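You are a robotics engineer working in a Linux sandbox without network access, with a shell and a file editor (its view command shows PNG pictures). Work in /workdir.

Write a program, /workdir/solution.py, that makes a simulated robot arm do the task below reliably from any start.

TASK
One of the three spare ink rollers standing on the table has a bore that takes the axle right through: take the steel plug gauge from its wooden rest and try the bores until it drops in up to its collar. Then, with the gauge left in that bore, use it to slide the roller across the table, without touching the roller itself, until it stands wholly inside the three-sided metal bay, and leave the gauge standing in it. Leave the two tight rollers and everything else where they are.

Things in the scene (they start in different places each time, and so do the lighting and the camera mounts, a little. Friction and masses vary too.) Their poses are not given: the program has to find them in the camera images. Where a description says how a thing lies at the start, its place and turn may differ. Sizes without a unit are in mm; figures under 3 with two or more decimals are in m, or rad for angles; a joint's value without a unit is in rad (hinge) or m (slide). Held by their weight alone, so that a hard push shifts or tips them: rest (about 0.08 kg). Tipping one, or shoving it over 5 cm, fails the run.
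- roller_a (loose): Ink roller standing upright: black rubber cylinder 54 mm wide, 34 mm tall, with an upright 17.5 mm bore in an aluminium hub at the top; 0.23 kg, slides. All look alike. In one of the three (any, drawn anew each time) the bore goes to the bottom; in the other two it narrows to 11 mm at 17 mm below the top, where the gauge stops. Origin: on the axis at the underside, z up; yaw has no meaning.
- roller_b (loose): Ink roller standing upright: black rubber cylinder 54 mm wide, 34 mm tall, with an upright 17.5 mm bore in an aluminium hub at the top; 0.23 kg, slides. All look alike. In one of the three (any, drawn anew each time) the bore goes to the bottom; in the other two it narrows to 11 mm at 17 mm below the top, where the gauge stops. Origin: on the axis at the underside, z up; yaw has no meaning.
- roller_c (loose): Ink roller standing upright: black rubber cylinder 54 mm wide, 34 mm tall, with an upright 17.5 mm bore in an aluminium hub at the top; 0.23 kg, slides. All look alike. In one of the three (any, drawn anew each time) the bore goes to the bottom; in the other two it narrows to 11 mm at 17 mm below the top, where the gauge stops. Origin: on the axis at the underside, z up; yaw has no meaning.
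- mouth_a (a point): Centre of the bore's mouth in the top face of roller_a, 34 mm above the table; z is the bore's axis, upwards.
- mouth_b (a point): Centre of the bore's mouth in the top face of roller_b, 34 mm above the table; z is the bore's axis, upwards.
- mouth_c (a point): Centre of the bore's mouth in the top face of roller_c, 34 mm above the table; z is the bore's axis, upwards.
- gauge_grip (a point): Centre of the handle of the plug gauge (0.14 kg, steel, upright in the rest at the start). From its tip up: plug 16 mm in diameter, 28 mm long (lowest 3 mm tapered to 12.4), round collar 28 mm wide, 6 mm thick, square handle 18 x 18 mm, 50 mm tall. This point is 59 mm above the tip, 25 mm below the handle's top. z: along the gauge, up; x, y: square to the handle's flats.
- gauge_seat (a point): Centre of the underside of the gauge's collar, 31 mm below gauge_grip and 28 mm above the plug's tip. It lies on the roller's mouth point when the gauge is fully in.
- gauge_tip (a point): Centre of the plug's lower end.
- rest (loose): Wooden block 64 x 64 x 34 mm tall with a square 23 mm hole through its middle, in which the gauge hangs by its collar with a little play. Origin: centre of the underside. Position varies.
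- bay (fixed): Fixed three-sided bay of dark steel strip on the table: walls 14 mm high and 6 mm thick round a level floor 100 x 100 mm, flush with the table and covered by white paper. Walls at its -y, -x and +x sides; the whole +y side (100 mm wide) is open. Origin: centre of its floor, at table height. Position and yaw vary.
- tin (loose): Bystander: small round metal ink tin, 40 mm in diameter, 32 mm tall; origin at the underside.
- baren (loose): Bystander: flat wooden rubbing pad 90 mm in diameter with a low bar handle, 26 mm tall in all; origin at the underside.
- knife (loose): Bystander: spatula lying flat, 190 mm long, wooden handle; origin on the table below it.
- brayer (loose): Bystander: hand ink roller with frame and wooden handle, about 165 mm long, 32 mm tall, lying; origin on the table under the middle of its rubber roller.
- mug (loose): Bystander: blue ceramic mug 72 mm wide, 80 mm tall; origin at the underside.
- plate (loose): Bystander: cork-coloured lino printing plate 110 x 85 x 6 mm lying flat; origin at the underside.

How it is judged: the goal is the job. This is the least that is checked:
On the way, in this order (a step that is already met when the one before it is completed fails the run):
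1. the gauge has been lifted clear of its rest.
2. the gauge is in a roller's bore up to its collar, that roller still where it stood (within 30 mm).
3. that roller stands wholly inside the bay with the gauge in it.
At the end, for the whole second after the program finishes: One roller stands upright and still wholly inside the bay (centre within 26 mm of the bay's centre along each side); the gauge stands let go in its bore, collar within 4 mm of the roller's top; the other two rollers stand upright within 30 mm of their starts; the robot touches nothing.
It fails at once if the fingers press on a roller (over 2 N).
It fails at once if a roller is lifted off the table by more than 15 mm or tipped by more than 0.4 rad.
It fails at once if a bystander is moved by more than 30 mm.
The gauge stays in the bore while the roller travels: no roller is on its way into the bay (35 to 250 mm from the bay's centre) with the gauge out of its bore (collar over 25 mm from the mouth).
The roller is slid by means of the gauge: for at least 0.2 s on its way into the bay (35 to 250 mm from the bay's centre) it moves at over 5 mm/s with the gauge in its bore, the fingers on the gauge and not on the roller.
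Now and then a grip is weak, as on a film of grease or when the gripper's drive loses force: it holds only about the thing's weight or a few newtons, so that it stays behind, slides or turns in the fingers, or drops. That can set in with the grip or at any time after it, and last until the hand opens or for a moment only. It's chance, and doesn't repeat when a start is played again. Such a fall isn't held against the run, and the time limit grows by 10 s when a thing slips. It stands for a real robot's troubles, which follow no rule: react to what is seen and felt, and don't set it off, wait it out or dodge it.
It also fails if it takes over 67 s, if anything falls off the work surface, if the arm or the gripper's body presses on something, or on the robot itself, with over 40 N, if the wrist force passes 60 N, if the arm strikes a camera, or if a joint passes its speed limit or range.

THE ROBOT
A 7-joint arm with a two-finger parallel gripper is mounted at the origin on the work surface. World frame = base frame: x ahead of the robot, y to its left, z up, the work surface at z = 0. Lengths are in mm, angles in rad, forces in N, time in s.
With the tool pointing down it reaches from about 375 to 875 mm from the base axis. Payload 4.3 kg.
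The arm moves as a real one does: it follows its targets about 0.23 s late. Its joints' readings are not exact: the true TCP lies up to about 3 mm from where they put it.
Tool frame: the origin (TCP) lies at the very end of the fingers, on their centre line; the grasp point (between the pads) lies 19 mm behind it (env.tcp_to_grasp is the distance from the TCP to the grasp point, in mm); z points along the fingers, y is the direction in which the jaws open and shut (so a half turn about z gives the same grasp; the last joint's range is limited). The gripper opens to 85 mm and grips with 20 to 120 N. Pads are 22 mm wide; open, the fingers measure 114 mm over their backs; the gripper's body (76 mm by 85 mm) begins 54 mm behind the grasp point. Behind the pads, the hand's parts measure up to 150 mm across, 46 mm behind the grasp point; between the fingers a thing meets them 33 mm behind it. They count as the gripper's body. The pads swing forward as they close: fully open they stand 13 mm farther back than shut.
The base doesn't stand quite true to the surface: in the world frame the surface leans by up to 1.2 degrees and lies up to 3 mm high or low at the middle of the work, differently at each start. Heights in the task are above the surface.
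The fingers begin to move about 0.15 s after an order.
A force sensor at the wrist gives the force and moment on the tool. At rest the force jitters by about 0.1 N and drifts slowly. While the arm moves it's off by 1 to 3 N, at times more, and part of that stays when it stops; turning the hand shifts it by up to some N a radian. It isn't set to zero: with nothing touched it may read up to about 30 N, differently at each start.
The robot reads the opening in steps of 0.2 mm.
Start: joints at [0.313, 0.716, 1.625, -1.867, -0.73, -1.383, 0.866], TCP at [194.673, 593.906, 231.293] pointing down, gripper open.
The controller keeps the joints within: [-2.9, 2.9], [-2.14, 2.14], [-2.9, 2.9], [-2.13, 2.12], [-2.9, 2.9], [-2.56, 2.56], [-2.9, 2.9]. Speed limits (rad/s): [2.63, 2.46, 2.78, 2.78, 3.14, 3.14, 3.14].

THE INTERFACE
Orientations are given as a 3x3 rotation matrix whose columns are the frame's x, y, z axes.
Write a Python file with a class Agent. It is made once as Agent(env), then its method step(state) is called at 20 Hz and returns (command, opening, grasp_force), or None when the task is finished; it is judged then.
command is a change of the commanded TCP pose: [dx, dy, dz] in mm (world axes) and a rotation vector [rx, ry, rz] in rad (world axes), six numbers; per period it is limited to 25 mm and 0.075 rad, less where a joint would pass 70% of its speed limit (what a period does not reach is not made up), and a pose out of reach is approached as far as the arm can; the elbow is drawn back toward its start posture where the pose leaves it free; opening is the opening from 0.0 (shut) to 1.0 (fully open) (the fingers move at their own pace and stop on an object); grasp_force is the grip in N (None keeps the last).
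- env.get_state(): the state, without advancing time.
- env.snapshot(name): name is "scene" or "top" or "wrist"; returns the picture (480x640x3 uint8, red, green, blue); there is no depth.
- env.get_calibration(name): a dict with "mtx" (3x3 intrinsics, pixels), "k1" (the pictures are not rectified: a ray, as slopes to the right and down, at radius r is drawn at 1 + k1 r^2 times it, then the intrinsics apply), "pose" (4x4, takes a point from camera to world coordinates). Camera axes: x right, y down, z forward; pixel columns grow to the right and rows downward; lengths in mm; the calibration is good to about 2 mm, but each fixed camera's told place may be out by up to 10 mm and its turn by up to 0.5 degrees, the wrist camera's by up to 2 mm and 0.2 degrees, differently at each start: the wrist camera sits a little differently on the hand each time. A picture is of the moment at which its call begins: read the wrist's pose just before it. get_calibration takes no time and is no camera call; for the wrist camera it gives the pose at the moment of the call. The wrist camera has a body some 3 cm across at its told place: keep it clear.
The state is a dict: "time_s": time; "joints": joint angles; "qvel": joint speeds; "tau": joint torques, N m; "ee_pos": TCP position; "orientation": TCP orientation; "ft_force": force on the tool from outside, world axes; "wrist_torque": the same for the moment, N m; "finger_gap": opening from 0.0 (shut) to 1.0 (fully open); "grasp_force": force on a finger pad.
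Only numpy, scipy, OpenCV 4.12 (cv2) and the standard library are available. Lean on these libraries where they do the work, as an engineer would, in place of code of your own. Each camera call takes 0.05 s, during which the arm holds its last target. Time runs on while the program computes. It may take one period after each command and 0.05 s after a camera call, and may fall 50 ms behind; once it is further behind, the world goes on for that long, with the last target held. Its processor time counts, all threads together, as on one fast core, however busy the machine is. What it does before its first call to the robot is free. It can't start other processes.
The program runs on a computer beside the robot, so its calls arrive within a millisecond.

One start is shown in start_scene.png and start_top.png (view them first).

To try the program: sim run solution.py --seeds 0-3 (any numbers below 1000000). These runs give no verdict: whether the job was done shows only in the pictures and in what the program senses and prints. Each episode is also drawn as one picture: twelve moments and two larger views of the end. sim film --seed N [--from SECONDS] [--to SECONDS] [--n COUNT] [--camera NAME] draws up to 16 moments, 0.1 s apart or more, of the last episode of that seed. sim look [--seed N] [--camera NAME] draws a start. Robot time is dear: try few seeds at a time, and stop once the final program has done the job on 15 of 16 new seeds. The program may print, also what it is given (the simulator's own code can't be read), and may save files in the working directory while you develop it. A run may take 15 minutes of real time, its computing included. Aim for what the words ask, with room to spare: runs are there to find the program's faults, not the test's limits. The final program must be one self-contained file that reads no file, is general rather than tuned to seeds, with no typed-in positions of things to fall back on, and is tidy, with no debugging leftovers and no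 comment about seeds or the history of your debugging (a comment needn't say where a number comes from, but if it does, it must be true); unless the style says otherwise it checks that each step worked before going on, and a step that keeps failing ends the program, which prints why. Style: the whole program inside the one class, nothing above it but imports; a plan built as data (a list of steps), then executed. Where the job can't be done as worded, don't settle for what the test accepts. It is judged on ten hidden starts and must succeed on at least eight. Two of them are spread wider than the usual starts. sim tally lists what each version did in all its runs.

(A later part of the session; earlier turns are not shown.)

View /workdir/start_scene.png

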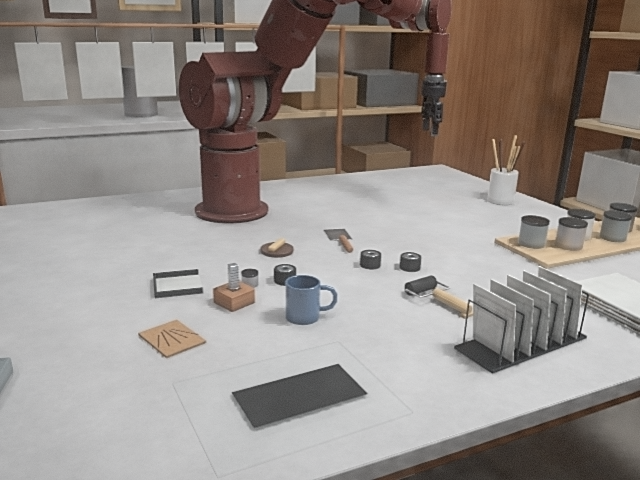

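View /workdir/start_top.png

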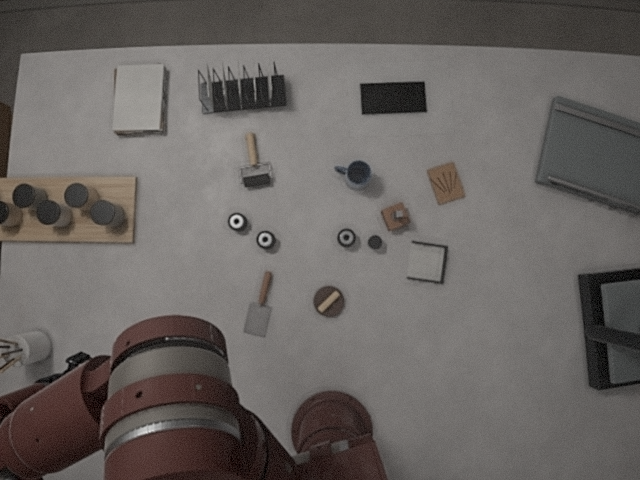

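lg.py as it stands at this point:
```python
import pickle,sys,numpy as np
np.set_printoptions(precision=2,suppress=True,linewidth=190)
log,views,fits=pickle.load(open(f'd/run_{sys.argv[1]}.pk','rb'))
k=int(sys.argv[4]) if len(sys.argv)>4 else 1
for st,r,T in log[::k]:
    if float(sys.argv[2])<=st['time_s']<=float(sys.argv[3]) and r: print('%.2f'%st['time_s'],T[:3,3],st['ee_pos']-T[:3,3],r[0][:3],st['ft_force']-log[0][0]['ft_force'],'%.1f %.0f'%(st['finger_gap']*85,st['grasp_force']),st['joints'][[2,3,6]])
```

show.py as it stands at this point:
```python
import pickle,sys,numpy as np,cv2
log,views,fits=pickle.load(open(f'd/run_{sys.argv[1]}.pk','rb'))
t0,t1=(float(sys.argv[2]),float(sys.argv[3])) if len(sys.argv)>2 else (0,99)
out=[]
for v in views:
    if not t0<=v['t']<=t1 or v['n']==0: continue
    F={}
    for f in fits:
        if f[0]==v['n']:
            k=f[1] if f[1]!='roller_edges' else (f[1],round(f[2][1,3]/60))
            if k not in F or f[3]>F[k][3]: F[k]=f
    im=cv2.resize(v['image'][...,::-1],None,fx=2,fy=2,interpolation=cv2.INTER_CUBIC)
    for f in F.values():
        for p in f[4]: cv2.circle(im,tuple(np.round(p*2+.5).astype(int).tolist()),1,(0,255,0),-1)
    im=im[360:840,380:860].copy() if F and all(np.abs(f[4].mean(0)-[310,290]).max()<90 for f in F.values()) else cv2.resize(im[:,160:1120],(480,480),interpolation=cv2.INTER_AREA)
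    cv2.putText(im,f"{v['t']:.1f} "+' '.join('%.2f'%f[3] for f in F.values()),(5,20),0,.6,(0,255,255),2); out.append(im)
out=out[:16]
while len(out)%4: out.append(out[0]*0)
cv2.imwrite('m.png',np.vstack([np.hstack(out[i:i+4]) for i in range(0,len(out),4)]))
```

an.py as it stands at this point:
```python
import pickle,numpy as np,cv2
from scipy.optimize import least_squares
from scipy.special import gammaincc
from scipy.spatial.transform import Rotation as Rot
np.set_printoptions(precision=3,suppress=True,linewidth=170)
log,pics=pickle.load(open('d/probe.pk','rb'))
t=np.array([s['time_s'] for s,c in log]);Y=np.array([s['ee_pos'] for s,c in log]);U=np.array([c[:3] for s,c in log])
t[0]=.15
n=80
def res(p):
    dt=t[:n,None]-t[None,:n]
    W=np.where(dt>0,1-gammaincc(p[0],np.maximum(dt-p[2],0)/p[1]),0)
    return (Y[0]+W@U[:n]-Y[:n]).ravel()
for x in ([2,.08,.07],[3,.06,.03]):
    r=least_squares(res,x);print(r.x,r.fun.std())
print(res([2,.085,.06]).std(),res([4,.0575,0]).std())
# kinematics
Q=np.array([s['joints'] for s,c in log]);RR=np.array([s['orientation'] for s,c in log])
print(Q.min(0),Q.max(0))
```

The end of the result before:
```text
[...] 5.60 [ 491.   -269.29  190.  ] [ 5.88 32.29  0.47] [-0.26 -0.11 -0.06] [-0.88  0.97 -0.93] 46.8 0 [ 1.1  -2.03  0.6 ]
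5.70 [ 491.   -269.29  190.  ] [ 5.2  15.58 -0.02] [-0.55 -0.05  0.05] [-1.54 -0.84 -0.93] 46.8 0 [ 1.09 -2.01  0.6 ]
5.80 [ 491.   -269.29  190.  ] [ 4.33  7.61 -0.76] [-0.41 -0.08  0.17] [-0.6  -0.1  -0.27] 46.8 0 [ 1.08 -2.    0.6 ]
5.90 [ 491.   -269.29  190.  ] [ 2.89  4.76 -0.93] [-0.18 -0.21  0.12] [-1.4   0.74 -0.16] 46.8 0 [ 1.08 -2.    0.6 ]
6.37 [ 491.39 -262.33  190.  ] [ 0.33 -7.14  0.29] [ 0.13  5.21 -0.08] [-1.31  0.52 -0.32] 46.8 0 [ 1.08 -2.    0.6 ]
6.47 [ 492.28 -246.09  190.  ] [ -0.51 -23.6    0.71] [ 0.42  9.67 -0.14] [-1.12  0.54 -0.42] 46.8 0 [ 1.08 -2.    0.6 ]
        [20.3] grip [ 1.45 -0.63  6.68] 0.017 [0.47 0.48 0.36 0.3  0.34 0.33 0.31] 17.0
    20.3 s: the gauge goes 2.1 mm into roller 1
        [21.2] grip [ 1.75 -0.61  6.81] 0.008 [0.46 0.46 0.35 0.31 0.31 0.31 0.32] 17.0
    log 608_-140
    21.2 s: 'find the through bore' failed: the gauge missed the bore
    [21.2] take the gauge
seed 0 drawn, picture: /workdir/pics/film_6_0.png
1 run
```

```bash
cd /workdir; python3 lg.py 608_-140 10 20.4 2;  python3 show.py 608_-140 7 22; sim tally
```

View /workdir/m.png

```text
10.06 [ 597.96 -140.86  102.32] [-5.28  0.46  5.4 ] [ 0.52 -0.08 -0.67] [0.76 0.23 0.11] 46.8 0 [ 1.17 -1.98  1.13]
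10.16 [ 598.4  -141.    101.59] [-3.53  0.24  3.9 ] [ 0.2   0.01 -0.24] [ 0.06 -0.11 -1.07] 46.8 0 [ 1.15 -1.97  1.2 ]
10.26 [ 598.4  -141.    101.59] [-1.99 -0.01  2.06] [0.04 0.04 0.  ] [-0.58 -1.08 -0.73] 46.8 0 [ 1.13 -1.96  1.26]
10.36 [ 598.4  -141.    101.59] [-0.93 -0.06  1.05] [ 0.    0.01 -0.03] [ 0.46 -2.03 -0.15] 46.8 0 [ 1.12 -1.96  1.3 ]
10.46 [ 598.4  -141.    101.59] [-0.03  0.25  0.96] [-0.1  -0.06 -0.1 ] [ 0.54 -1.12 -0.57] 46.8 0 [ 1.12 -1.96  1.32]
10.61 [ 598.55 -140.95  101.31] [1.68 0.38 2.19] [-0.32 -0.03 -0.55] [ 0.58 -1.87  0.02] 46.8 0 [ 1.12 -1.95  1.34]
10.71 [ 598.85 -140.84  100.73] [2.12 0.1  3.09] [-0.26  0.03 -0.63] [ 0.68 -1.76  0.46] 46.8 0 [ 1.12 -1.95  1.35]
10.81 [ 599.16 -140.73  100.15] [1.75 0.2  3.18] [-0.11 -0.02 -0.48] [-0.05 -2.13  0.21] 46.8 0 [ 1.12 -1.95  1.36]
10.91 [ 599.31 -140.68   99.86] [1.4  0.43 2.27] [-0.14 -0.08 -0.15] [ 1.26 -1.87  0.03] 46.8 0 [ 1.11 -1.95  1.38]
11.01 [ 599.31 -140.68   99.86] [0.42 0.03 0.6 ] [0.04 0.04 0.12] [ 0.53 -1.68 -0.14] 46.8 0 [ 1.11 -1.95  1.4 ]
11.11 [ 599.31 -140.68   99.12] [-0.07 -0.4   0.41] [ 0.06  0.09 -0.62] [ 0.36 -2.13 -0.43] 46.8 0 [ 1.1  -1.95  1.42]
11.21 [ 599.31 -140.68   95.4 ] [-0.03  0.23  3.97] [-0.01 -0.1  -2.15] [ 0.15 -1.1  -0.45] 46.8 0 [ 1.1  -1.95  1.43]
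11.31 [ 599.31 -140.68   88.71] [ 0.03  0.71 10.26] [-0.01 -0.14 -3.66] [-0.09 -1.97  0.11] 46.8 0 [ 1.1  -1.95  1.44]
11.41 [ 599.31 -140.68   79.79] [ 2.04  0.85 17.82] [-0.46 -0.11 -4.66] [ 0.62 -2.21 -0.6 ] 46.8 0 [ 1.1  -1.95  1.45]
11.51 [ 599.31 -140.68   70.86] [ 4.48  0.15 22.91] [-0.78  0.06 -4.8 ] [ 0.89 -1.59 -0.45] 46.8 0 [ 1.1  -1.95  1.45]
11.61 [ 599.31 -140.68   61.94] [ 2.93 -0.3  23.71] [-0.16  0.08 -4.49] [-0.01 -2.09  0.63] 46.8 0 [ 1.09 -1.96  1.46]
11.71 [ 599.31 -140.68   53.02] [-0.62 -0.25 22.41] [ 0.44  0.02 -4.12] [ 0.13 -2.07  0.46] 46.8 0 [ 1.08 -1.97  1.47]
11.81 [ 599.31 -140.68   46.33] [-2.42  0.11 19.52] [ 0.45 -0.05 -2.63] [-0.17 -1.91  0.38] 46.8 0 [ 1.07 -1.97  1.48]
11.91 [ 599.31 -140.68   42.61] [-2.07  0.37 15.09] [ 0.2  -0.07 -1.37] [ 1.37 -1.64  0.57] 46.8 0 [ 1.06 -1.98  1.49]
12.01 [ 599.31 -140.68   41.86] [-1.28  0.37  9.23] [ 0.08 -0.04 -0.  ] [ 0.38 -2.07 -0.8 ] 46.8 0 [ 1.05 -1.98  1.5 ]
12.11 [ 599.31 -140.68   41.86] [-0.89  0.29  4.62] [ 0.07 -0.03 -0.04] [ 0.64 -1.65 -0.05] 46.8 0 [ 1.04 -1.98  1.51]
12.21 [ 599.31 -140.68   41.86] [-0.62  0.23  2.32] [ 0.04 -0.02 -0.04] [ 0.44 -1.8   0.02] 46.8 0 [ 1.04 -1.98  1.51]
12.31 [ 599.31 -140.68   41.86] [-0.1   0.04  1.69] [-0.05  0.01 -0.12] [ 0.37 -1.34  0.05] 46.8 0 [ 1.03 -1.98  1.51]
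12.41 [ 599.31 -140.68   41.86] [ 0.26 -0.24  1.52] [-0.07  0.06 -0.16] [ 0.04 -1.14  0.11] 46.8 0 [ 1.03 -1.98  1.52]
12.51 [ 599.31 -140.68   41.86] [ 0.18 -0.4   1.11] [-0.01  0.06 -0.09] [ 0.36 -0.92  0.06] 46.8 0 [ 1.03 -1.98  1.52]
12.61 [ 599.31 -140.68   41.86] [-0.1  -0.3   0.46] [0.04 0.02 0.01] [ 0.36 -0.97  0.19] 46.8 0 [ 1.03 -1.98  1.52]
12.71 [ 599.31 -140.68   41.86] [-0.35 -0.05 -0.13] [ 0.07 -0.02  0.07] [ 0.43 -1.6   0.16] 46.8 0 [ 1.03 -1.98  1.52]
12.81 [ 599.31 -140.68   41.86] [-0.46  0.19 -0.44] [ 0.07 -0.05  0.08] [ 0.64 -1.06  0.1 ] 46.8 0 [ 1.03 -1.98  1.52]
12.91 [ 599.31 -140.68   41.86] [-0.47  0.27 -0.5 ] [ 0.06 -0.04  0.07] [ 0.63 -1.38 -0.  ] 33.4 0 [ 1.03 -1.98  1.52]
13.01 [ 599.31 -140.68   41.86] [-0.48  0.27 -0.5 ] [ 0.06 -0.03  0.06] [-0.94 -2.69  0.63] 18.6 0 [ 1.03 -1.98  1.52]
13.11 [ 599.31 -140.68   41.86] [-0.43  0.27 -0.47] [ 0.05 -0.03  0.05] [-0.26 -1.52 12.48] 17.0 78 [ 1.03 -1.98  1.52]
13.26 [ 599.31 -140.68   43.6 ] [-0.43  0.27 -2.2 ] [ 0.06 -0.04  1.23] [-0.27 -1.71 12.51] 17.0 78 [ 1.03 -1.98  1.52]
13.36 [ 599.31 -140.68   47.65] [-0.43  0.27 -6.25] [ 0.06 -0.04  2.46] [-0.38 -1.64 12.51] 17.0 78 [ 1.03 -1.98  1.52]
13.46 [ 599.31 -140.68   54.01] [ -0.43   0.26 -12.59] [ 0.05 -0.03  3.75] [-0.34 -0.98  9.4 ] 17.0 78 [ 1.03 -1.98  1.52]
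13.56 [ 599.31 -140.68   60.95] [ -0.28   0.68 -18.37] [ 0.02 -0.14  4.04] [ 0.5  -1.55 -2.  ] 17.0 78 [ 1.03 -1.98  1.51]
13.66 [ 599.31 -140.68   67.89] [ -1.63   2.64 -20.5 ] [ 0.34 -0.52  3.88] [ 0.13 -1.7  -2.08] 17.0 78 [ 1.04 -1.98  1.51]
13.76 [ 599.31 -140.68   74.83] [ -1.64   2.94 -18.99] [ 0.18 -0.36  3.33] [ 0.33 -1.41 -1.52] 17.0 78 [ 1.05 -1.98  1.5 ]
13.86 [ 599.31 -140.68   81.2 ] [  0.85   0.89 -15.7 ] [-0.37  0.12  2.32] [-0.29 -1.1  -1.24] 17.0 78 [ 1.07 -1.97  1.49]
13.96 [ 599.31 -140.68   85.25] [  2.19  -1.76 -11.58] [-0.38  0.48  1.17] [-1.04 -1.92 -0.19] 17.0 78 [ 1.08 -1.97  1.48]
14.06 [ 599.31 -140.68   86.98] [ 1.9  -2.86 -7.55] [-0.18  0.44  0.32] [ 0.49 -0.7  -0.95] 17.0 78 [ 1.08 -1.96  1.48]
14.16 [ 599.31 -140.68   86.98] [ 1.06 -2.29 -3.94] [-0.05  0.21 -0.05] [ 0.37 -0.88 -1.27] 17.0 78 [ 1.09 -1.96  1.47]
14.26 [ 599.31 -140.68   86.98] [ 0.51 -1.18 -1.98] [-0.01  0.03  0.05] [ 0.43 -1.66 -1.68] 17.0 78 [ 1.1  -1.96  1.47]
14.49 [ 599.37 -136.63   87.02] [ 0.09 -4.03 -0.8 ] [0.03 2.77 0.12] [ 0.49 -1.56 -1.44] 17.0 78 [ 1.1  -1.96  1.47]
14.59 [ 599.5  -127.18   87.12] [  0.17 -13.1   -0.49] [0.01 5.48 0.07] [ 0.47 -1.72 -1.75] 17.0 78 [ 1.11 -1.96  1.47]
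14.69 [ 599.72 -112.33   87.27] [  1.09 -25.97   0.37] [-0.18  8.12 -0.1 ] [ 0.62 -2.01 -1.55] 17.0 78 [ 1.11 -1.96  1.46]
14.79 [599.95 -96.13  87.43] [  1.33 -36.84   1.03] [-0.13  8.45 -0.15] [ 0.73 -2.39 -0.58] 17.0 78 [ 1.12 -1.97  1.44]
14.89 [600.19 -79.94  87.6 ] [  0.18 -42.57   0.75] [ 0.15  8.53 -0.02] [-0.14 -3.35 -2.5 ] 17.0 78 [ 1.14 -1.98  1.41]
14.99 [600.42 -63.74  87.76] [ -0.92 -43.81   0.68] [ 0.26  8.24 -0.05] [-0.77 -1.87 -1.68] 17.0 78 [ 1.15 -2.    1.37]
15.09 [600.66 -47.54  87.93] [ -0.66 -44.09   1.42] [ 0.08  8.16 -0.22] [-0.68 -0.06 -1.22] 17.0 78 [ 1.17 -2.01  1.33]
15.19 [600.89 -31.34  88.09] [ -0.03 -44.15   1.76] [-0.02  8.12 -0.21] [ 2.08 -0.79 -0.47] 17.0 78 [ 1.19 -2.02  1.28]
15.29 [601.13 -15.14  88.25] [  0.08 -43.99   1.3 ] [ 0.03  8.07 -0.07] [ 0.47 -0.37 -2.08] 17.0 78 [ 1.21 -2.03  1.23]
15.39 [601.37   1.06  88.42] [ -0.16 -43.86   0.56] [0.09 8.07 0.04] [ 1.67 -2.87 -0.54] 17.0 78 [ 1.23 -2.04  1.18]
15.49 [601.58  15.9   88.57] [ -0.38 -42.49  -0.02] [0.09 6.74 0.08] [-0.11 -1.34 -0.22] 17.0 78 [ 1.25 -2.05  1.13]
15.59 [601.72  25.35  88.66] [ -0.39 -35.82  -0.26] [0.05 4.06 0.06] [ 1.5  -2.19 -1.26] 17.0 78 [ 1.27 -2.05  1.08]
15.69 [601.78  29.4   88.7 ] [ -0.27 -24.65  -0.28] [0.01 1.39 0.03] [ 1.69 -1.39 -2.34] 17.0 78 [ 1.28 -2.06  1.04]
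15.79 [601.78  29.4   88.7 ] [ -0.17 -12.34  -0.23] [ 0.01 -0.12  0.02] [ 2.    0.01 -1.62] 17.0 78 [ 1.3  -2.06  1.  ]
15.89 [601.78  29.4   88.7 ] [-0.24 -4.65 -0.44] [ 0.04 -0.19  0.08] [ 1.38 -0.15 -1.77] 17.0 78 [ 1.31 -2.06  0.98]
15.99 [601.78  29.4   88.7 ] [-0.73 -1.53 -1.26] [ 0.14 -0.17  0.24] [ 0.45 -0.4  -1.13] 17.0 78 [ 1.31 -2.06  0.97]
16.26 [603.49  29.46  87.51] [-2.98  0.02 -0.77] [ 1.51 -0.02 -0.42] [ 0.81 -0.87 -1.38] 17.0 78 [ 1.31 -2.06  0.96]
16.36 [607.47  29.6   84.74] [-6.92  0.38  1.99] [ 2.52 -0.03 -1.36] [ 0.74 -1.1  -1.16] 17.0 78 [ 1.31 -2.06  0.95]
16.46 [613.74  29.82  80.37] [-13.49   0.96   5.47] [ 3.85 -0.11 -2.11] [ 0.17 -1.2  -0.9 ] 17.0 78 [ 1.31 -2.06  0.95]
16.56 [618.87  30.    76.8 ] [-16.71   2.42   7.49] [ 2.79 -0.42 -1.43] [-0.31 -0.69 -1.47] 17.0 78 [ 1.31 -2.06  0.95]
16.66 [621.72  30.09  74.82] [-12.79   2.35   7.23] [ 1.12 -0.26 -0.86] [ 0.13 -0.24 -0.8 ] 17.0 78 [ 1.3  -2.04  0.95]
16.76 [622.29  30.11  74.42] [-5.99  0.96  4.38] [-0.33  0.02  0.03] [ 0.61 -0.23 -1.2 ] 17.0 78 [ 1.29 -2.02  0.95]
16.86 [622.29  30.11  74.42] [-1.86  0.19  1.33] [-0.21  0.04  0.17] [ 1.42 -1.11 -1.15] 17.0 78 [ 1.28 -2.    0.95]
16.96 [622.29  30.11  74.42] [-0.79  0.24 -0.1 ] [-0.02 -0.04  0.16] [ 0.74 -1.11 -1.58] 17.0 78 [ 1.28 -2.    0.94]
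17.06 [622.29  30.11  74.42] [-0.64  0.16 -0.11] [ 0.03 -0.01  0.03] [ 0.8  -0.98 -0.97] 17.0 78 [ 1.28 -2.    0.94]
17.16 [622.29  30.11  74.42] [-0.53 -0.08 -0.06] [0.04 0.04 0.01] [ 0.58 -0.63 -1.  ] 17.0 78 [ 1.28 -2.    0.94]
17.26 [622.29  30.11  74.42] [-0.34 -0.48 -0.06] [0.02 0.1  0.01] [ 0.55 -0.86 -1.24] 17.0 78 [ 1.28 -2.    0.94]
17.36 [622.29  30.11  74.42] [ 0.17 -0.89  0.06] [-0.07  0.15 -0.03] [ 0.51 -1.03 -1.4 ] 17.0 78 [ 1.28 -2.    0.94]
17.46 [622.29  30.11  74.42] [ 0.46 -0.96  0.17] [-0.08  0.12 -0.03] [ 0.64 -1.01 -1.46] 17.0 78 [ 1.28 -2.    0.94]
17.56 [622.29  30.11  74.42] [ 0.45 -0.61  0.17] [-0.05  0.04 -0.02] [ 0.43 -0.79 -1.86] 17.0 78 [ 1.28 -2.    0.94]
17.66 [622.29  30.11  74.42] [ 0.5  -0.34  0.31] [-0.07  0.01 -0.05] [ 0.36 -0.69 -1.65] 17.0 78 [ 1.28 -2.    0.94]
17.76 [622.29  30.11  74.42] [ 0.6  -0.3   0.53] [-0.08  0.03 -0.09] [ 0.3  -0.8  -1.64] 17.0 78 [ 1.28 -2.    0.94]
17.86 [622.29  30.11  74.42] [ 0.64 -0.34  0.63] [-0.08  0.04 -0.08] [ 0.47 -0.64 -1.64] 17.0 78 [ 1.28 -2.    0.94]
17.96 [622.29  30.11  74.42] [ 0.64 -0.34  0.63] [-0.08  0.04 -0.07] [ 0.46 -0.75 -1.66] 17.0 78 [ 1.28 -2.    0.94]
18.06 [622.29  30.11  74.42] [ 0.65 -0.34  0.63] [-0.08  0.04 -0.08] [ 0.47 -0.76 -1.66] 17.0 78 [ 1.28 -2.    0.94]
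18.16 [622.29  30.11  74.42] [ 0.65 -0.34  0.63] [-0.08  0.04 -0.07] [ 0.45 -0.74 -1.55] 17.0 78 [ 1.28 -2.    0.94]
18.26 [622.29  30.11  74.42] [ 0.65 -0.34  0.63] [-0.08  0.04 -0.07] [ 0.46 -0.76 -1.52] 17.0 78 [ 1.28 -2.    0.94]
18.36 [622.29  30.11  74.42] [ 0.64 -0.34  0.63] [-0.08  0.04 -0.07] [ 0.46 -0.7  -1.53] 17.0 78 [ 1.28 -2.    0.94]
18.46 [622.29  30.11  74.42] [ 0.64 -0.34  0.63] [-0.08  0.04 -0.07] [ 0.43 -0.74 -1.6 ] 17.0 78 [ 1.28 -2.    0.94]
18.56 [622.29  30.11  74.42] [ 0.65 -0.34  0.63] [-0.08  0.04 -0.07] [ 0.36 -0.78 -1.54] 17.0 78 [ 1.28 -2.    0.94]
18.66 [622.29  30.11  74.42] [ 0.65 -0.34  0.63] [-0.08  0.04 -0.07] [ 0.53 -0.75 -1.69] 17.0 78 [ 1.28 -2.    0.94]
18.76 [622.29  30.11  74.42] [ 0.64 -0.34  0.62] [-0.08  0.04 -0.07] [ 0.46 -0.73 -1.44] 17.0 78 [ 1.28 -2.    0.94]
18.86 [622.29  30.11  74.42] [ 0.38 -0.22  0.31] [-0.01  0.01 -0.  ] [ 0.69 -0.3  -1.55] 17.0 78 [ 1.28 -2.    0.94]
18.96 [622.29  30.11  74.42] [-0.58  0.   -0.46] [ 0.17 -0.02  0.14] [ 0.89 -0.62 -1.44] 17.0 78 [ 1.28 -2.    0.94]
19.06 [622.29  30.11  74.42] [-1.28  0.17 -1.03] [ 0.22 -0.04  0.18] [ 0.71 -0.97 -1.38] 17.0 78 [ 1.28 -2.    0.94]
19.16 [622.29  30.11  74.42] [-1.39  0.27 -1.14] [ 0.17 -0.04  0.14] [ 0.66 -1.   -1.2 ] 17.0 78 [ 1.28 -2.    0.94]
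19.26 [622.29  30.11  73.82] [-1.44  0.85 -0.61] [ 0.18 -0.16 -0.45] [ 0.54 -0.58 -1.43] 17.0 78 [ 1.28 -2.    0.94]
19.36 [622.29  30.11  72.62] [-1.47  0.93  0.58] [ 0.18 -0.12 -0.45] [ 0.7  -0.66 -1.55] 17.0 78 [ 1.28 -2.    0.94]
19.46 [622.29  30.11  71.42] [-1.47  0.93  1.78] [ 0.17 -0.11 -0.54] [ 0.64 -0.76 -1.36] 17.0 78 [ 1.28 -2.    0.94]
19.56 [622.29  30.11  70.22] [-1.19  1.39  2.95] [ 0.11 -0.21 -0.7 ] [ 1.05 -0.71 -1.32] 17.0 78 [ 1.28 -2.    0.94]
19.66 [622.29  30.11  69.02] [-1.03  1.73  3.74] [ 0.1  -0.24 -0.74] [ 0.57  0.05 -1.1 ] 17.0 78 [ 1.28 -2.    0.94]
19.76 [622.29  30.11  67.82] [-0.11  0.52  3.85] [-0.08  0.08 -0.68] [ 0.5  -0.6  -0.98] 17.0 78 [ 1.28 -2.    0.95]
19.86 [622.29  30.11  66.62] [ 0.26 -1.57  3.26] [-0.07  0.41 -0.54] [ 0.38 -1.14 -1.76] 17.0 78 [ 1.27 -2.    0.95]
19.96 [622.29  30.11  68.75] [ 0.28 -2.3  -0.5 ] [-0.04  0.33  2.82] [0.66 1.16 3.1 ] 17.0 78 [ 1.27 -2.    0.95]
20.06 [622.29  30.11  68.75] [ 0.46 -1.33 -1.46] [-0.08  0.05 -0.01] [ 0.81 -0.58 -1.81] 17.0 78 [ 1.27 -2.    0.95]
20.16 [622.29  30.11  68.75] [ 0.43 -0.32 -1.53] [-0.05 -0.06  0.24] [ 0.78 -0.73 -1.12] 17.0 78 [ 1.27 -2.    0.95]
20.26 [622.29  30.11  68.75] [ 0.41  0.01 -1.54] [-0.05 -0.03  0.22] [ 0.77 -0.47 -1.23] 17.0 78 [ 1.27 -2.    0.95]
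version 1, probe.py: 1 runs, on seeds 0; peak wrist force 0 N, highest fall 0 mm
version 2, probe.py: 1 runs, on seeds 0; peak wrist force 1 N, highest fall 0 mm
version 3, probe2.py: 1 runs, on seeds 0; peak wrist force 12 N, highest fall 0 mm
version 4, dev.py: 2 runs, on seeds 0-1; peak wrist force 63 N, highest fall 0 mm
version 5, dev.py: 1 runs, on seeds 0; peak wrist force 70 N, highest fall 0 mm
The program as it stands hasn't run.
```

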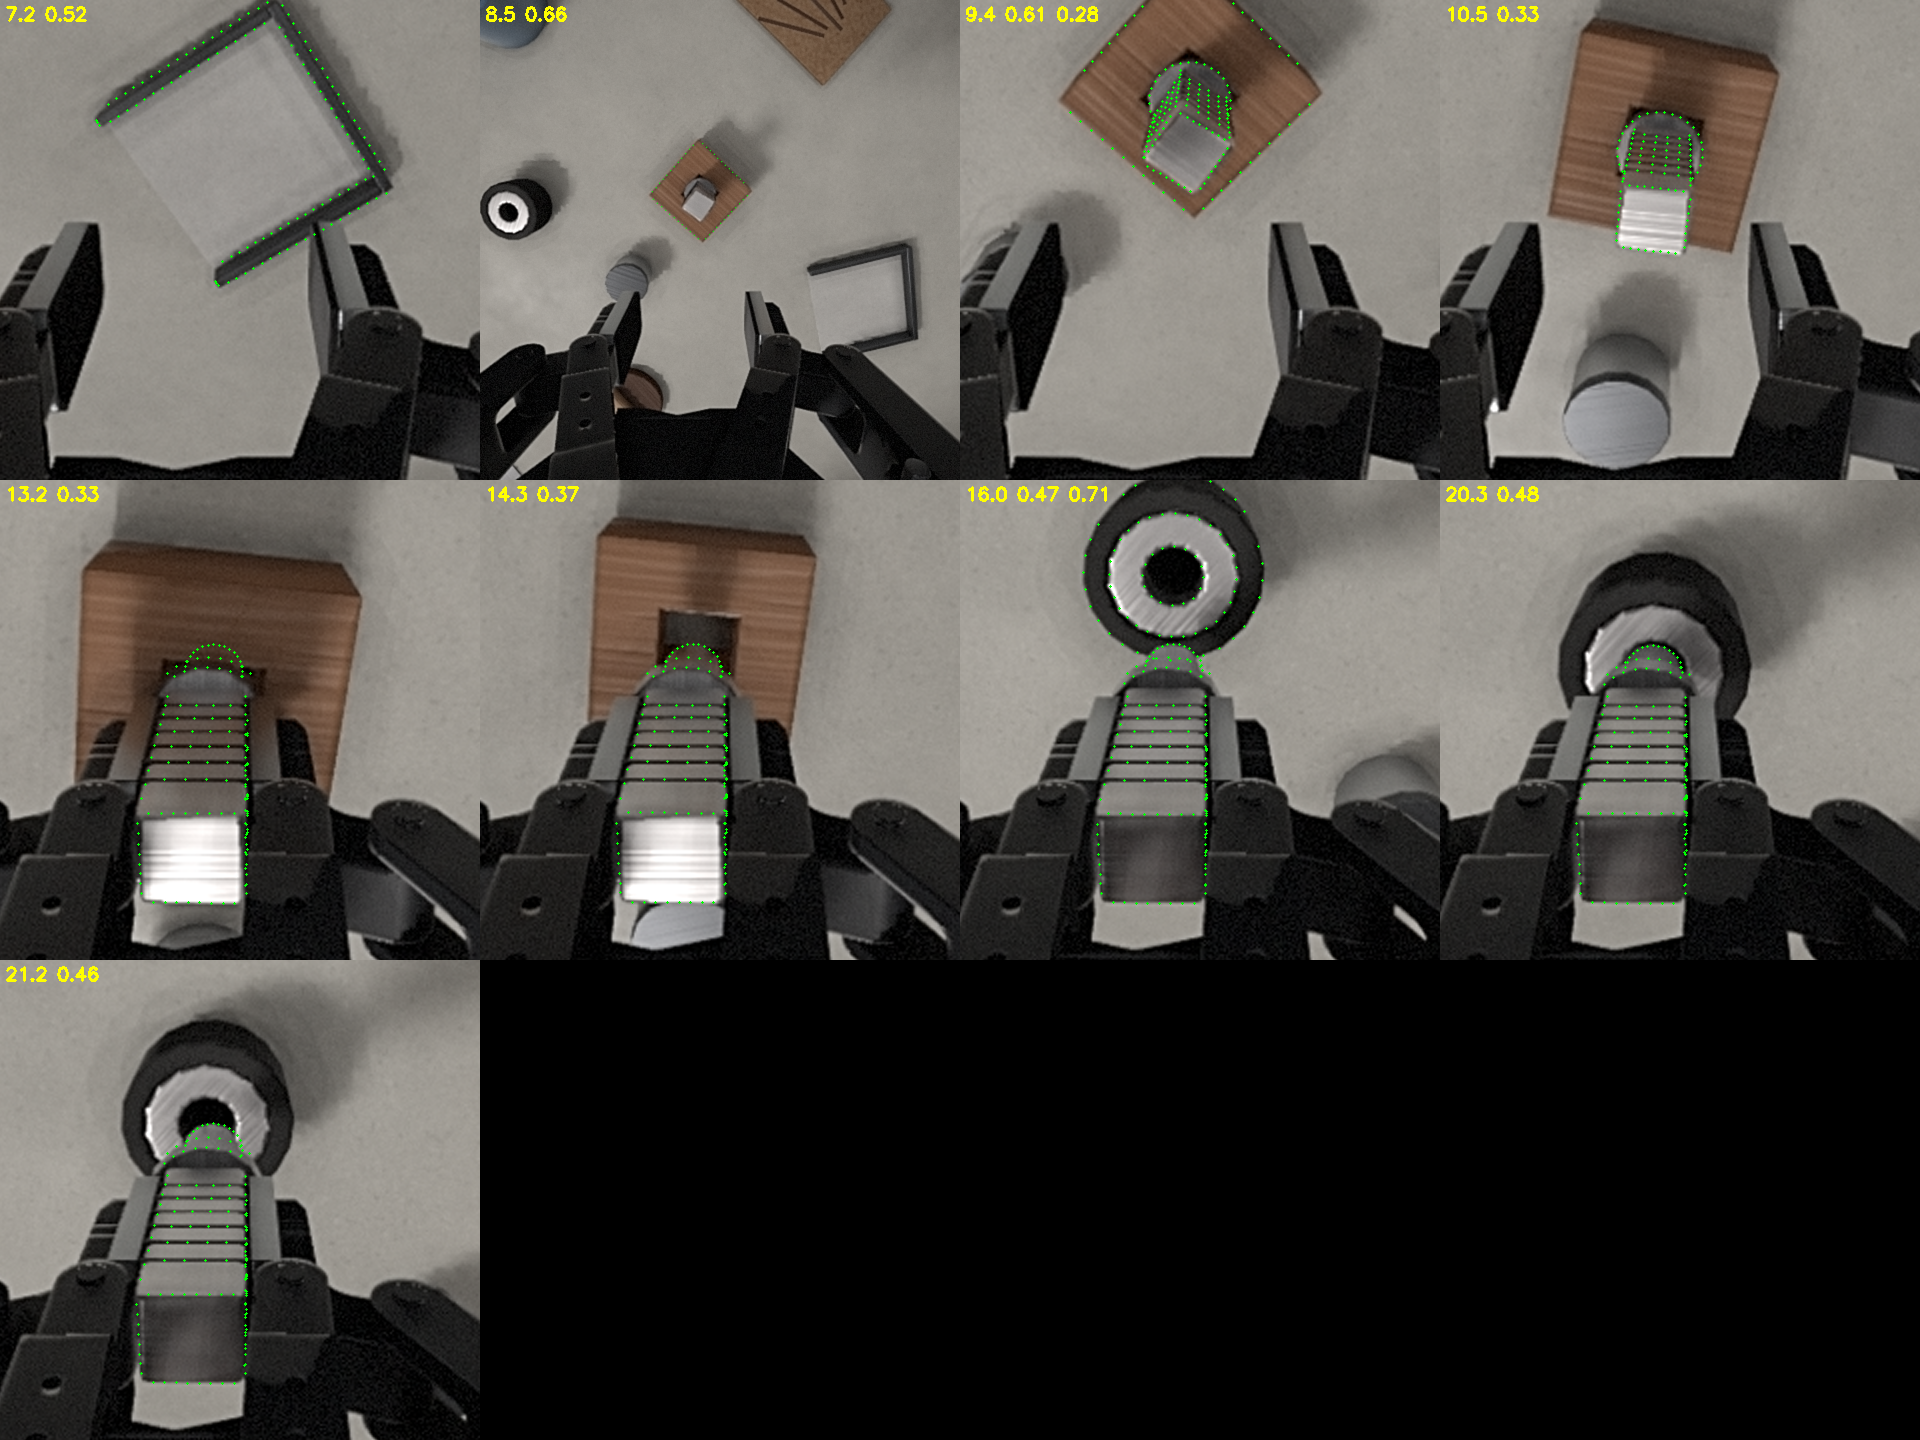

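```bash
cd /workdir; cat > an.py <<'E'
import pickle,numpy as np,cv2
np.set_printoptions(precision=2,suppress=True,linewidth=190)
log,pics=pickle.load(open('d/probe2.pk','rb'))
p=log[0][0]['ee_pos'].copy()
for i,(st,c) in enumerate(log):
    if i%2==0 and st['time_s']>8: print('%.2f'%st['time_s'],p,st['ee_pos']-p,st['qvel']*100,st['tau'])
    p+=c[:3]
E
python3 an.py
```

```text
8.10 [ 601.25 -149.6    97.98] [-5.19  8.97  0.53] [-5.62  2.42  9.22 -2.68 -5.47 -3.08  5.81] [-27.07 -74.4   23.59   1.31  -8.03  -5.55   0.67]
8.20 [ 601.25 -149.6    97.98] [-5.31  9.21  0.29] [-5.87  1.57  8.7  -2.49 -5.   -2.65  5.25] [-26.05 -70.77  23.61   0.03  -8.03  -5.54   0.67]
8.30 [ 601.25 -149.6    97.98] [-5.34  9.18  0.39] [-5.62  1.28  8.3  -2.55 -4.84 -2.71  5.19] [-25.12 -65.96  23.62  -0.09  -8.    -5.54   0.66]
8.45 [ 601.25 -149.6    96.44] [-5.44  9.16  1.97] [-4.19  1.3   6.25 -1.94 -3.86 -1.64  4.17] [-21.73 -62.99  20.91   0.58  -8.02  -5.32   0.68]
8.55 [ 601.25 -149.6    92.26] [-5.4   9.1   5.69] [-3.3   2.45  4.47 -1.97 -5.7  -0.1   5.42] [-22.38 -51.05  21.74  -1.84  -9.47  -5.03   0.69]
8.65 [ 601.25 -149.6    86.1 ] [-5.52  8.76 10.08] [-2.09  5.63  2.93 -3.26 -9.73 -0.19  7.46] [-20.87 -41.44  20.04  -3.31  -9.73  -1.97   0.69]
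8.75 [ 601.25 -149.6    78.62] [-6.74  8.08 13.67] [ -0.44   9.06   0.24  -4.29 -12.76   0.2    9.4 ] [-19.65 -41.85  18.51  -2.86  -9.66   6.71   0.71]
8.85 [ 601.25 -149.6    70.48] [-6.79  8.52 15.98] [  0.02  11.79   0.01  -4.82 -15.42  11.31  10.8 ] [-10.37 -49.82   6.28  -1.56  -9.67   6.97   0.7 ]
8.95 [ 601.25 -149.6    62.34] [-5.33  9.83 17.26] [  0.03  13.4   -2.03  -4.52 -17.    10.11  11.68] [ 12.25 -59.12 -13.42  -1.14  -9.39   5.16   0.69]
9.05 [ 601.25 -149.6    54.86] [-5.59  8.63 16.96] [  1.43  13.57  -7.85  -4.16 -17.59   9.65  11.65] [ 33.31 -67.   -10.56  -1.36  -8.94   5.96   0.7 ]
9.15 [ 601.25 -149.6    48.7 ] [-6.36  7.15 14.98] [  4.21  12.87  -8.63  -3.51 -17.03   9.87  11.15] [ 30.4  -74.32   0.56  -1.33  -8.45   5.64   0.67]
9.25 [ 601.25 -149.6    44.52] [-6.54  7.39 11.85] [  4.76  11.38  -5.82  -2.88 -15.     8.33   9.93] [ 22.08 -81.74   3.48  -1.05  -7.87   5.37   0.67]
9.35 [ 601.25 -149.6    42.98] [-6.18  8.64  7.62] [  3.25   8.82  -3.23  -2.18 -11.77   6.03   7.77] [ 16.34 -89.68   1.64  -0.97  -7.18   5.09   0.65]
9.45 [ 601.25 -149.6    42.98] [-5.86  9.53  3.74] [ 1.01  5.41 -1.1  -1.46 -7.57  3.05  5.29] [ 14.92 -94.81   1.47  -1.22  -6.73   4.93   0.63]
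9.55 [ 601.25 -149.6    42.98] [-5.73  9.68  1.83] [ 0.04  2.2  -0.04 -1.06 -4.37  0.94  3.5 ] [ 11.35 -88.     3.25  -1.89  -7.21   5.2    0.65]
9.65 [ 601.25 -149.6    42.98] [-5.68  9.44  1.15] [ 0.06  0.81 -0.1  -0.86 -2.97  0.01  2.48] [ -1.38 -76.55  11.69  -2.6   -7.59   5.29   0.66]
9.75 [ 601.25 -149.6    42.98] [-5.75  9.16  0.79] [ 0.    0.78 -0.06 -0.63 -2.21 -0.03  1.93] [-17.97 -70.27  24.8   -2.81  -7.61   4.62   0.67]
9.85 [ 601.25 -149.6    42.98] [-5.7   9.46  0.43] [-0.92  1.11  2.48 -0.71 -1.75  0.11  1.55] [-31.94 -70.44  30.98  -2.63  -7.72   3.18   0.65]
9.95 [ 604.   -151.06   44.57] [-7.77 11.75 -1.18] [-3.09  1.06  4.58 -0.01 -1.25  0.2   0.86] [-34.12 -74.83  26.46   1.19  -7.49   1.44   0.67]
10.05 [ 604.   -151.06   44.57] [-6.89 11.72 -0.83] [-4.29  0.57  4.01  0.03 -0.94 -0.06  0.78] [-25.92 -74.4   22.6    7.06  -7.86  -0.64   0.67]
10.15 [ 604.   -151.06   44.57] [-6.31 10.91 -0.5 ] [-3.44  0.49  2.69  0.04 -1.32 -0.06  1.12] [-21.03 -72.31  23.56  10.98  -7.94  -3.43   0.66]
10.25 [ 604.   -151.06   44.57] [-5.81 10.21 -0.29] [-2.15  0.5   2.21 -0.12 -1.39 -0.83  1.4 ] [-21.35 -71.54  25.65  13.39  -7.78  -6.64   0.65]
10.35 [ 604.   -151.06   44.57] [-5.97  9.66 -0.15] [-1.59  0.51  2.61  0.01 -1.47 -2.98  1.46] [-23.4  -71.97  25.84  14.47  -7.8   -5.29   0.67]
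10.50 [ 604.   -151.06   44.57] [-5.71  9.59  0.07] [-1.36  0.54  2.25 -0.02 -1.32 -1.    1.12] [-24.09 -73.38  24.14  14.34  -7.66  -5.52   0.66]
10.60 [ 604.   -151.06   44.57] [-5.53  9.54  0.17] [-0.98  0.44  1.52 -0.11 -1.04 -0.99  1.06] [-25.11 -72.92  24.94  13.29  -7.82  -5.49   0.65]
10.70 [ 604.   -151.06   44.57] [-5.39  9.32  0.28] [-1.23  0.4   1.63 -0.1  -1.19 -0.96  1.31] [-25.42 -72.15  25.99  11.15  -7.86  -5.47   0.66]
10.80 [ 604.   -151.06   44.57] [-5.14  9.16  0.41] [-1.2   0.47  1.9   0.01 -1.24 -1.03  0.9 ] [-25.03 -71.9   25.87   8.    -7.73  -5.56   0.66]
10.90 [ 604.   -151.06   44.57] [-4.83  9.06  0.64] [-1.22  0.54  1.99  0.02 -1.02 -0.86  1.19] [-24.76 -70.    24.64   4.77  -7.71  -5.22   0.67]
11.00 [ 604.   -151.06   44.57] [-4.59  9.02  0.67] [-1.21  0.74  1.75 -0.11 -1.14 -0.92  1.11] [-24.85 -72.72  25.64  -0.24  -8.    -5.6    0.68]
11.10 [ 604.   -151.06   44.57] [-4.41  8.86  0.68] [-1.1   0.76  1.8   0.07 -1.12 -1.08  1.15] [-24.77 -74.13  26.14  -6.06  -7.86  -5.48   0.69]
11.20 [ 604.   -151.06   44.57] [-4.63  8.93  0.59] [-1.29  0.37  2.09 -1.39 -1.3  -0.71  1.07] [-24.6  -73.18  25.67  -4.42  -7.61  -5.57   0.67]
11.30 [ 604.   -151.06   44.57] [-4.9   9.09  0.57] [-1.29  0.24  2.11 -1.04 -1.25 -0.77  1.02] [-24.48 -69.25  24.36  -3.69  -6.97  -5.72   0.67]
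11.40 [ 604.   -151.06   44.57] [-5.11  9.18  0.57] [-1.07  0.4   1.65 -0.5  -0.95 -0.63  1.08] [-24.68 -68.2   24.33  -4.    -7.25  -5.69   0.66]
11.55 [ 604.   -151.06   44.9 ] [-5.13  9.18  0.23] [-0.98  0.47  1.6  -0.39 -0.77 -0.79  0.75] [-24.23 -70.04  24.01  -4.57  -7.13  -5.65   0.65]
11.65 [ 604.   -151.06   47.31] [-5.18  9.19 -2.12] [-1.11  0.    1.63 -0.32  0.21 -1.24  0.22] [-26.52 -76.53  26.45  -4.26  -6.61  -6.     0.65]
11.75 [ 604.   -151.06   51.61] [-5.67  9.1  -6.18] [-1.94 -0.    3.11 -0.47  0.03 -3.29  0.09] [ -29.45 -111.7    31.02   -1.53   -1.61   -5.95    0.37]
11.85 [ 604.   -151.06   57.25] [ -5.92   9.01 -10.89] [-3.57 -1.89  6.23  0.01  2.76 -4.94  0.12] [ -30.01 -163.82   32.27    0.95    9.16   -6.04   -0.73]
11.95 [ 604.   -151.06   63.71] [ -6.64   9.75 -14.14] [-4.63 -7.76  8.5   0.09 12.29 -6.92 -4.39] [ -29.01 -168.66   30.8     7.13    7.11   -6.13   -0.67]
12.05 [ 604.   -151.06   70.44] [ -7.24  10.16 -15.03] [ -5.69 -11.35   9.87  -0.01  11.34  -8.53  -6.07] [ -28.11 -145.83   29.02   17.3     5.05   -6.02   -0.69]
12.15 [ 604.   -151.06   76.9 ] [ -7.47   9.79 -14.47] [ -5.94 -11.74  10.37   0.03  11.12  -9.41  -6.46] [ -27.23 -124.83   27.85   31.78    6.18   -5.95   -0.68]
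12.25 [ 604.   -151.06   82.54] [ -8.11   9.69 -13.48] [ -6.26 -10.1   10.56   1.15  12.06  -9.62  -6.24] [ -26.24 -116.69   26.92   46.75    5.6    -5.77   -0.66]
12.35 [ 604.   -151.06   86.84] [ -7.6    9.53 -11.43] [-6.1  -8.21  9.97  4.36 10.39 -9.01 -5.54] [ -24.9  -116.34   25.88   43.97    4.85   -5.57   -0.66]
12.45 [ 604.   -151.06   89.25] [-6.15  9.2  -8.06] [-5.31 -6.16  9.02  3.85  8.11 -7.9  -4.39] [ -23.11 -114.83   24.34   36.99    4.6    -5.45   -0.66]
12.55 [ 604.   -151.06   89.57] [-5.41  9.07 -4.1 ] [-4.24 -4.3   6.93  1.35  5.02 -5.65 -2.29] [ -21.42 -109.61   22.75   35.99    4.07   -5.21   -0.65]
12.65 [ 604.   -151.06   89.57] [-5.48  9.1  -1.73] [-2.83 -1.69  4.67 -0.07  1.71 -3.32 -0.5 ] [ -21.7  -109.12   23.05   38.19    4.04   -5.21   -0.66]
12.75 [ 604.   -151.06   89.57] [-5.59  9.1  -0.79] [-2.22  0.19  3.2  -0.16 -0.05 -2.19 -0.12] [ -23.42 -115.59   25.32   37.3     4.55   -5.37   -0.56]
12.85 [ 604.   -151.06   89.57] [-5.56  9.12 -0.26] [-1.92  0.03  3.   -0.01 -0.11 -1.75  0.04] [ -24.48 -111.21   26.81   35.02    3.47   -5.42   -0.15]
12.95 [ 604.   -151.06   89.57] [-5.4   9.28  0.25] [-1.73 -0.1   2.91  0.1  -0.23 -1.51 -0.1 ] [ -24.89 -104.18   26.72   31.56    0.87   -5.47    0.57]
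13.10 [ 603.94 -150.5    89.57] [-5.02  8.96  0.97] [-1.6   0.04  2.41 -0.02 -0.02 -1.08  1.82] [-23.19 -90.3   25.36  24.46  -5.02  -5.39   0.7 ]
13.20 [ 603.44 -146.23   89.57] [-4.3   4.91  1.29] [-0.11 -0.05  1.25 -0.05 -0.16 -0.06  6.86] [-15.83 -89.34  24.29  15.24  -8.82  -5.08   0.76]
13.30 [ 602.5  -138.28   89.57] [-3.05 -3.02  1.42] [ 0.12 -0.04 -0.22 -0.23 -1.   -0.01 18.95] [  32.49 -115.26   18.64   -4.96   -7.2    -1.57    0.84]
13.40 [ 601.2  -127.26   89.57] [ -2.56 -11.65   1.02] [ 8.22 -2.19 -0.37 -5.54 -0.01  0.88 33.78] [  60.78 -153.75   -4.22  -11.46   -2.11    7.21    0.84]
13.50 [ 599.62 -113.78   89.57] [ -1.52 -17.67   0.71] [16.99 -6.42 -6.56 -7.93  1.39 10.34 49.14] [  53.51 -153.21  -12.9    -3.34    7.87    6.82    0.92]
13.60 [597.82 -98.46  89.57] [ -0.58 -22.59   0.65] [ 23.48  -9.59 -12.04  -8.01   9.11  11.58  62.86] [  49.04 -140.85   -8.58   -2.41    7.07    6.08    0.93]
13.70 [595.87 -81.92  89.57] [ -0.28 -26.64   0.75] [ 29.07 -10.93 -14.87  -8.25  10.22  13.51  74.52] [  47.01 -131.08   -5.66   -2.8     5.61    6.38    0.93]
13.80 [593.85 -64.76  89.57] [  0.28 -29.35   0.92] [ 33.35 -11.18 -16.5   -8.27  10.92  14.64  83.01] [  44.46 -125.34   -5.89   -1.74    6.23    6.07    0.9 ]
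13.90 [591.84 -47.6   89.57] [  0.57 -30.49   0.98] [ 36.78 -10.99 -17.91  -7.66  11.88  14.35  88.29] [  40.68 -121.2    -6.12   -0.16    5.99    5.9     0.89]
14.00 [589.89 -31.06  89.57] [  0.6  -30.28   0.99] [ 38.62 -10.23 -18.69  -6.21  12.02  13.68  90.29] [  36.02 -117.42   -5.46    0.88    5.75    5.74    0.88]
14.10 [588.09 -15.74  89.57] [  0.48 -28.74   1.  ] [ 39.13  -8.96 -18.79  -4.73  11.81  12.51  89.3 ] [  30.63 -114.12   -4.48    1.43    5.61    5.59    0.82]
14.20 [586.5   -2.27  89.57] [  0.19 -25.83   1.02] [ 37.85  -7.74 -17.77  -3.19  10.99  10.79  84.67] [  24.52 -111.76   -3.6     1.65    5.41    5.48    0.78]
14.30 [585.21   8.75  89.57] [ -0.28 -21.53   1.03] [ 35.05  -6.2  -16.19  -1.8    9.78   9.04  77.01] [  17.9  -110.45   -2.7     1.56    5.19    5.36    0.71]
14.40 [584.27  16.71  89.57] [ -0.94 -15.85   1.04] [ 30.61  -4.71 -13.76  -0.81   8.18   7.13  65.93] [  10.9  -110.03   -1.73    1.19    4.94    5.25    0.69]
14.50 [583.77  20.98  89.57] [-1.78 -8.8   1.05] [ 24.25  -3.11 -10.99  -0.     6.47   5.21  51.68] [   3.55 -110.06   -0.64    0.6     4.69    5.17    0.61]
14.60 [583.7   21.54  89.57] [-2.78 -0.97  1.02] [16.42 -2.24 -7.21  0.07  4.29  3.04 34.21] [  -3.42 -110.15    0.46    0.88    4.44    5.1     0.54]
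14.70 [583.7   21.54  89.57] [-3.43  4.23  0.96] [ 8.68 -1.21 -4.39  0.03  3.83  3.85 18.81] [   0.9  -114.26   -3.19   -3.02    5.39    5.8     0.58]
14.80 [583.7   21.54  89.57] [-4.01  6.82  0.68] [ 3.71 -0.8  -3.25 -1.3   2.6   2.61  9.42] [  11.31 -116.43   -3.48   -2.22    4.47    4.92    0.59]
14.90 [583.7   21.54  89.57] [-5.03  7.35  0.31] [ 1.73 -0.52 -1.86 -1.08  0.91  1.1   4.48] [  19.12 -117.02   -2.84    0.93    4.78    5.42    0.63]
15.00 [583.7   21.54  89.57] [-5.44  7.65  0.2 ] [ 1.24 -0.44 -0.79 -0.21  0.61  0.86  2.03] [  21.99 -117.16   -3.48    0.95    5.03    5.44    0.65]
15.10 [583.44  23.08  89.77] [-5.17  6.66  0.07] [ 1.17 -0.19 -0.17  0.02  0.45  0.27  1.08] [  23.48 -117.04   -4.44    0.54    5.03    5.27    0.66]
15.20 [583.44  23.08  89.77] [-5.3   7.46  0.1 ] [ 1.94 -0.22 -0.14 -0.03  0.53 -0.03  1.19] [  24.47 -116.96   -4.34    2.86    5.11    4.18    0.66]
15.30 [583.44  23.08  89.77] [-5.47  8.59  0.07] [ 1.71  0.12 -0.   -0.01  0.41 -0.06  0.67] [  20.23 -117.08   -4.55    5.02    4.95    2.78    0.65]
15.40 [583.44  23.08  89.77] [-5.56  9.33  0.06] [ 0.57 -0.02  0.15  0.03  0.08  0.03  0.36] [  19.58 -117.02   -4.71    7.03    5.      1.41    0.65]
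15.50 [583.44  23.08  89.77] [-5.6   9.61  0.05] [ 0.14 -0.11 -0.02  0.09  0.11  0.05  0.17] [  20.88 -116.98   -4.88    9.      5.04    0.18    0.67]
15.60 [583.44  23.08  89.77] [-5.62  9.65  0.05] [ 0.03 -0.09 -0.01 -0.03  0.12 -0.07  0.15] [  21.81 -116.91   -5.07   10.91    5.04   -1.02    0.66]
15.75 [585.38  23.08  89.42] [-7.56  9.66  0.39] [ 0.04  0.03  0.04  0.02 -0.03 -0.19 -0.15] [  22.98 -110.27   -5.42   16.92    4.76   -3.17    0.65]
15.85 [590.47  23.08  88.52] [-12.7    9.64   1.3 ] [ 0.23 -0.1  -0.03  0.04 -0.16 -1.26 -0.09] [ 26.83 -65.53  -5.98  42.44   2.18  -7.11   0.52]
15.95 [597.68  23.08  87.24] [-19.61   9.2    2.74] [ 1.47  4.23  0.09  8.84 -0.04 -8.17  0.06] [ 25.24 -12.53  -6.85  66.43  -5.12  -6.24   0.06]
16.05 [605.94  23.08  85.77] [-22.97   9.48   4.03] [ 2.29 12.04 -0.4  19.68 -5.67 -9.57 -1.25] [ 23.6  -13.54  -5.91  59.83 -11.73  -6.05  -0.81]
16.15 [614.2   23.08  84.3 ] [-22.38   9.35   4.28] [  2.34  16.66  -0.14  23.37  -9.67 -12.17  -2.29] [ 20.52 -41.53  -0.22  46.28  -8.11  -6.49  -0.67]
16.25 [621.41  23.08  83.02] [-21.63   8.55   3.09] [  1.01  17.41   0.15  21.65  -8.44 -13.97  -1.33] [ 16.81 -67.14  18.24  40.75  -8.33  -6.24  -0.65]
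16.35 [626.51  23.08  82.11] [-20.18   7.09   1.36] [  0.14  15.62   4.29  18.89  -9.56 -13.93  -0.13] [  8.06 -82.15  38.15  39.09  -8.99  -5.73  -0.64]
16.45 [628.44  23.08  81.77] [-15.64   8.73   0.4 ] [  0.15  12.08  10.95  14.74  -9.95 -12.16  -0.13] [-24.06 -91.85  33.36  34.05  -8.16  -5.35  -0.08]
16.55 [628.44  23.08  81.77] [-10.31  12.23   0.24] [-3.6   7.79 12.6   7.8  -8.55 -8.74  6.66] [-43.68 -97.33  22.46  28.25  -7.84  -5.31   0.73]
16.65 [628.44  23.08  81.77] [-7.62 12.9   0.34] [-7.7   3.98 10.57  1.1  -7.58 -6.48  6.06] [-36.45 -88.42  20.47  31.79  -8.05  -5.48   0.69]
16.75 [628.44  23.08  81.77] [-6.5  10.99  0.6 ] [-8.74  2.08  9.28 -0.03 -7.07 -5.19  5.97] [-26.11 -74.92  24.74  30.88  -8.14  -5.39   0.67]
16.85 [628.44  23.08  81.77] [-5.12  9.2   1.18] [-7.74  2.17  9.53 -0.05 -6.46 -4.18  5.97] [-21.63 -67.86  26.84  21.78  -8.08  -5.46   0.68]
16.95 [628.44  23.08  81.77] [-3.72  8.69  1.68] [-6.58  2.59  9.8  -0.08 -5.91 -3.59  5.74] [-22.3  -68.15  25.68   7.64  -8.1   -5.52   0.69]
17.05 [626.72  22.31  80.32] [-0.88  9.68  3.39] [-5.81  2.95  9.48 -1.35 -5.52 -3.58  4.5 ] [-25.51 -66.2   24.13  -8.86  -8.13  -5.71   0.65]
17.15 [626.72  22.31  80.32] [-2.    9.65  2.47] [-5.79  3.13  8.32 -5.28 -5.15 -3.85  4.42] [-25.41 -70.47  24.36  -5.29  -7.99  -5.6    0.67]
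17.25 [626.72  22.31  80.32] [-4.33  9.4   1.01] [-5.3   2.7   7.79 -4.79 -4.89 -3.25  4.28] [-24.82 -74.62  25.73   2.93  -8.14  -5.47   0.66]
17.35 [626.72  22.31  80.32] [-5.44  9.26  0.3 ] [-5.02  2.01  7.61 -2.43 -4.63 -3.02  4.49] [-24.78 -74.27  26.23   3.1   -8.17  -5.52   0.68]
17.45 [626.72  22.31  80.32] [-5.35  9.24  0.34] [-4.76  1.61  7.46 -1.39 -4.41 -2.96  4.23] [-24.95 -71.59  25.9   -0.45  -8.07  -5.56   0.66]
17.60 [626.72  22.31  79.82] [-5.19  9.29  1.  ] [-4.12  1.53  6.12 -1.84 -3.61 -2.37  3.28] [-21.98 -70.89  23.14  -0.81  -7.73  -5.37   0.67]
17.70 [626.72  22.31  78.82] [-5.38  9.3   1.78] [-3.18  1.93  4.65 -1.84 -3.66 -1.68  3.9 ] [-23.91 -66.34  24.64  -0.64  -8.52  -5.47   0.69]
17.80 [626.72  22.31  77.82] [-5.46  9.14  2.22] [-2.98  2.59  4.37 -1.89 -4.77 -1.4   4.18] [-25.61 -64.88  27.04  -1.1   -8.5   -5.49   0.67]
17.90 [626.72  22.31  76.82] [-5.49  9.11  2.36] [-3.13  3.11  4.73 -1.93 -5.1  -1.32  4.37] [-25.58 -67.48  27.02  -1.15  -8.19  -5.49   0.67]
18.00 [626.72  22.31  75.82] [-5.58  9.26  2.33] [-3.04  3.29  4.64 -1.76 -4.87 -1.05  4.34] [-25.1  -70.37  26.16  -0.93  -8.22  -5.53   0.68]
18.10 [626.72  22.31  74.82] [-5.63  9.32  2.3 ] [-2.64  3.07  4.17 -1.72 -5.19 -1.1   4.36] [-24.8  -71.46  26.06  -0.88  -8.23  -5.5    0.66]
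18.20 [626.72  22.31  73.82] [-5.63  9.26  2.32] [-2.59  3.04  3.75 -1.77 -5.05 -0.93  4.32] [-24.7  -71.09  26.52  -0.99  -8.17  -5.5    0.67]
18.30 [626.72  22.31  72.82] [-5.61  9.2   2.38] [-2.27  2.78  3.64 -1.56 -4.87 -0.77  4.13] [-24.69 -70.5   26.76  -1.14  -8.17  -5.5    0.66]
18.40 [626.72  22.31  71.82] [-5.49  9.21  2.51] [-2.35  2.77  3.75 -1.29 -4.75 -0.86  3.79] [-24.73 -68.31  25.92  -2.17  -7.92  -5.38   0.67]
18.50 [626.72  22.31  71.82] [-5.27  9.22  1.82] [-2.38  2.46  3.58 -1.1  -4.63 -1.19  3.67] [-25.5  -66.43  25.03  -3.61  -7.52  -4.94   0.66]
18.60 [626.72  22.31  71.82] [-5.18  9.15  1.07] [-2.29  2.32  3.24 -1.46 -3.39 -0.48  3.21] [-25.18 -72.02  27.92  -2.71  -6.93  -5.87   0.67]
18.70 [626.72  22.31  71.82] [-5.24  9.08  0.6 ] [-2.57  1.69  3.93 -0.95 -3.03 -1.6   2.69] [-24.15 -71.55  27.93  -3.83  -6.34  -5.98   0.66]
18.80 [626.72  22.31  71.82] [-5.19  9.1   0.56] [-2.5   1.14  4.05 -0.92 -2.5  -1.85  2.49] [-23.76 -68.34  26.66  -4.6   -6.5   -5.69   0.66]
```

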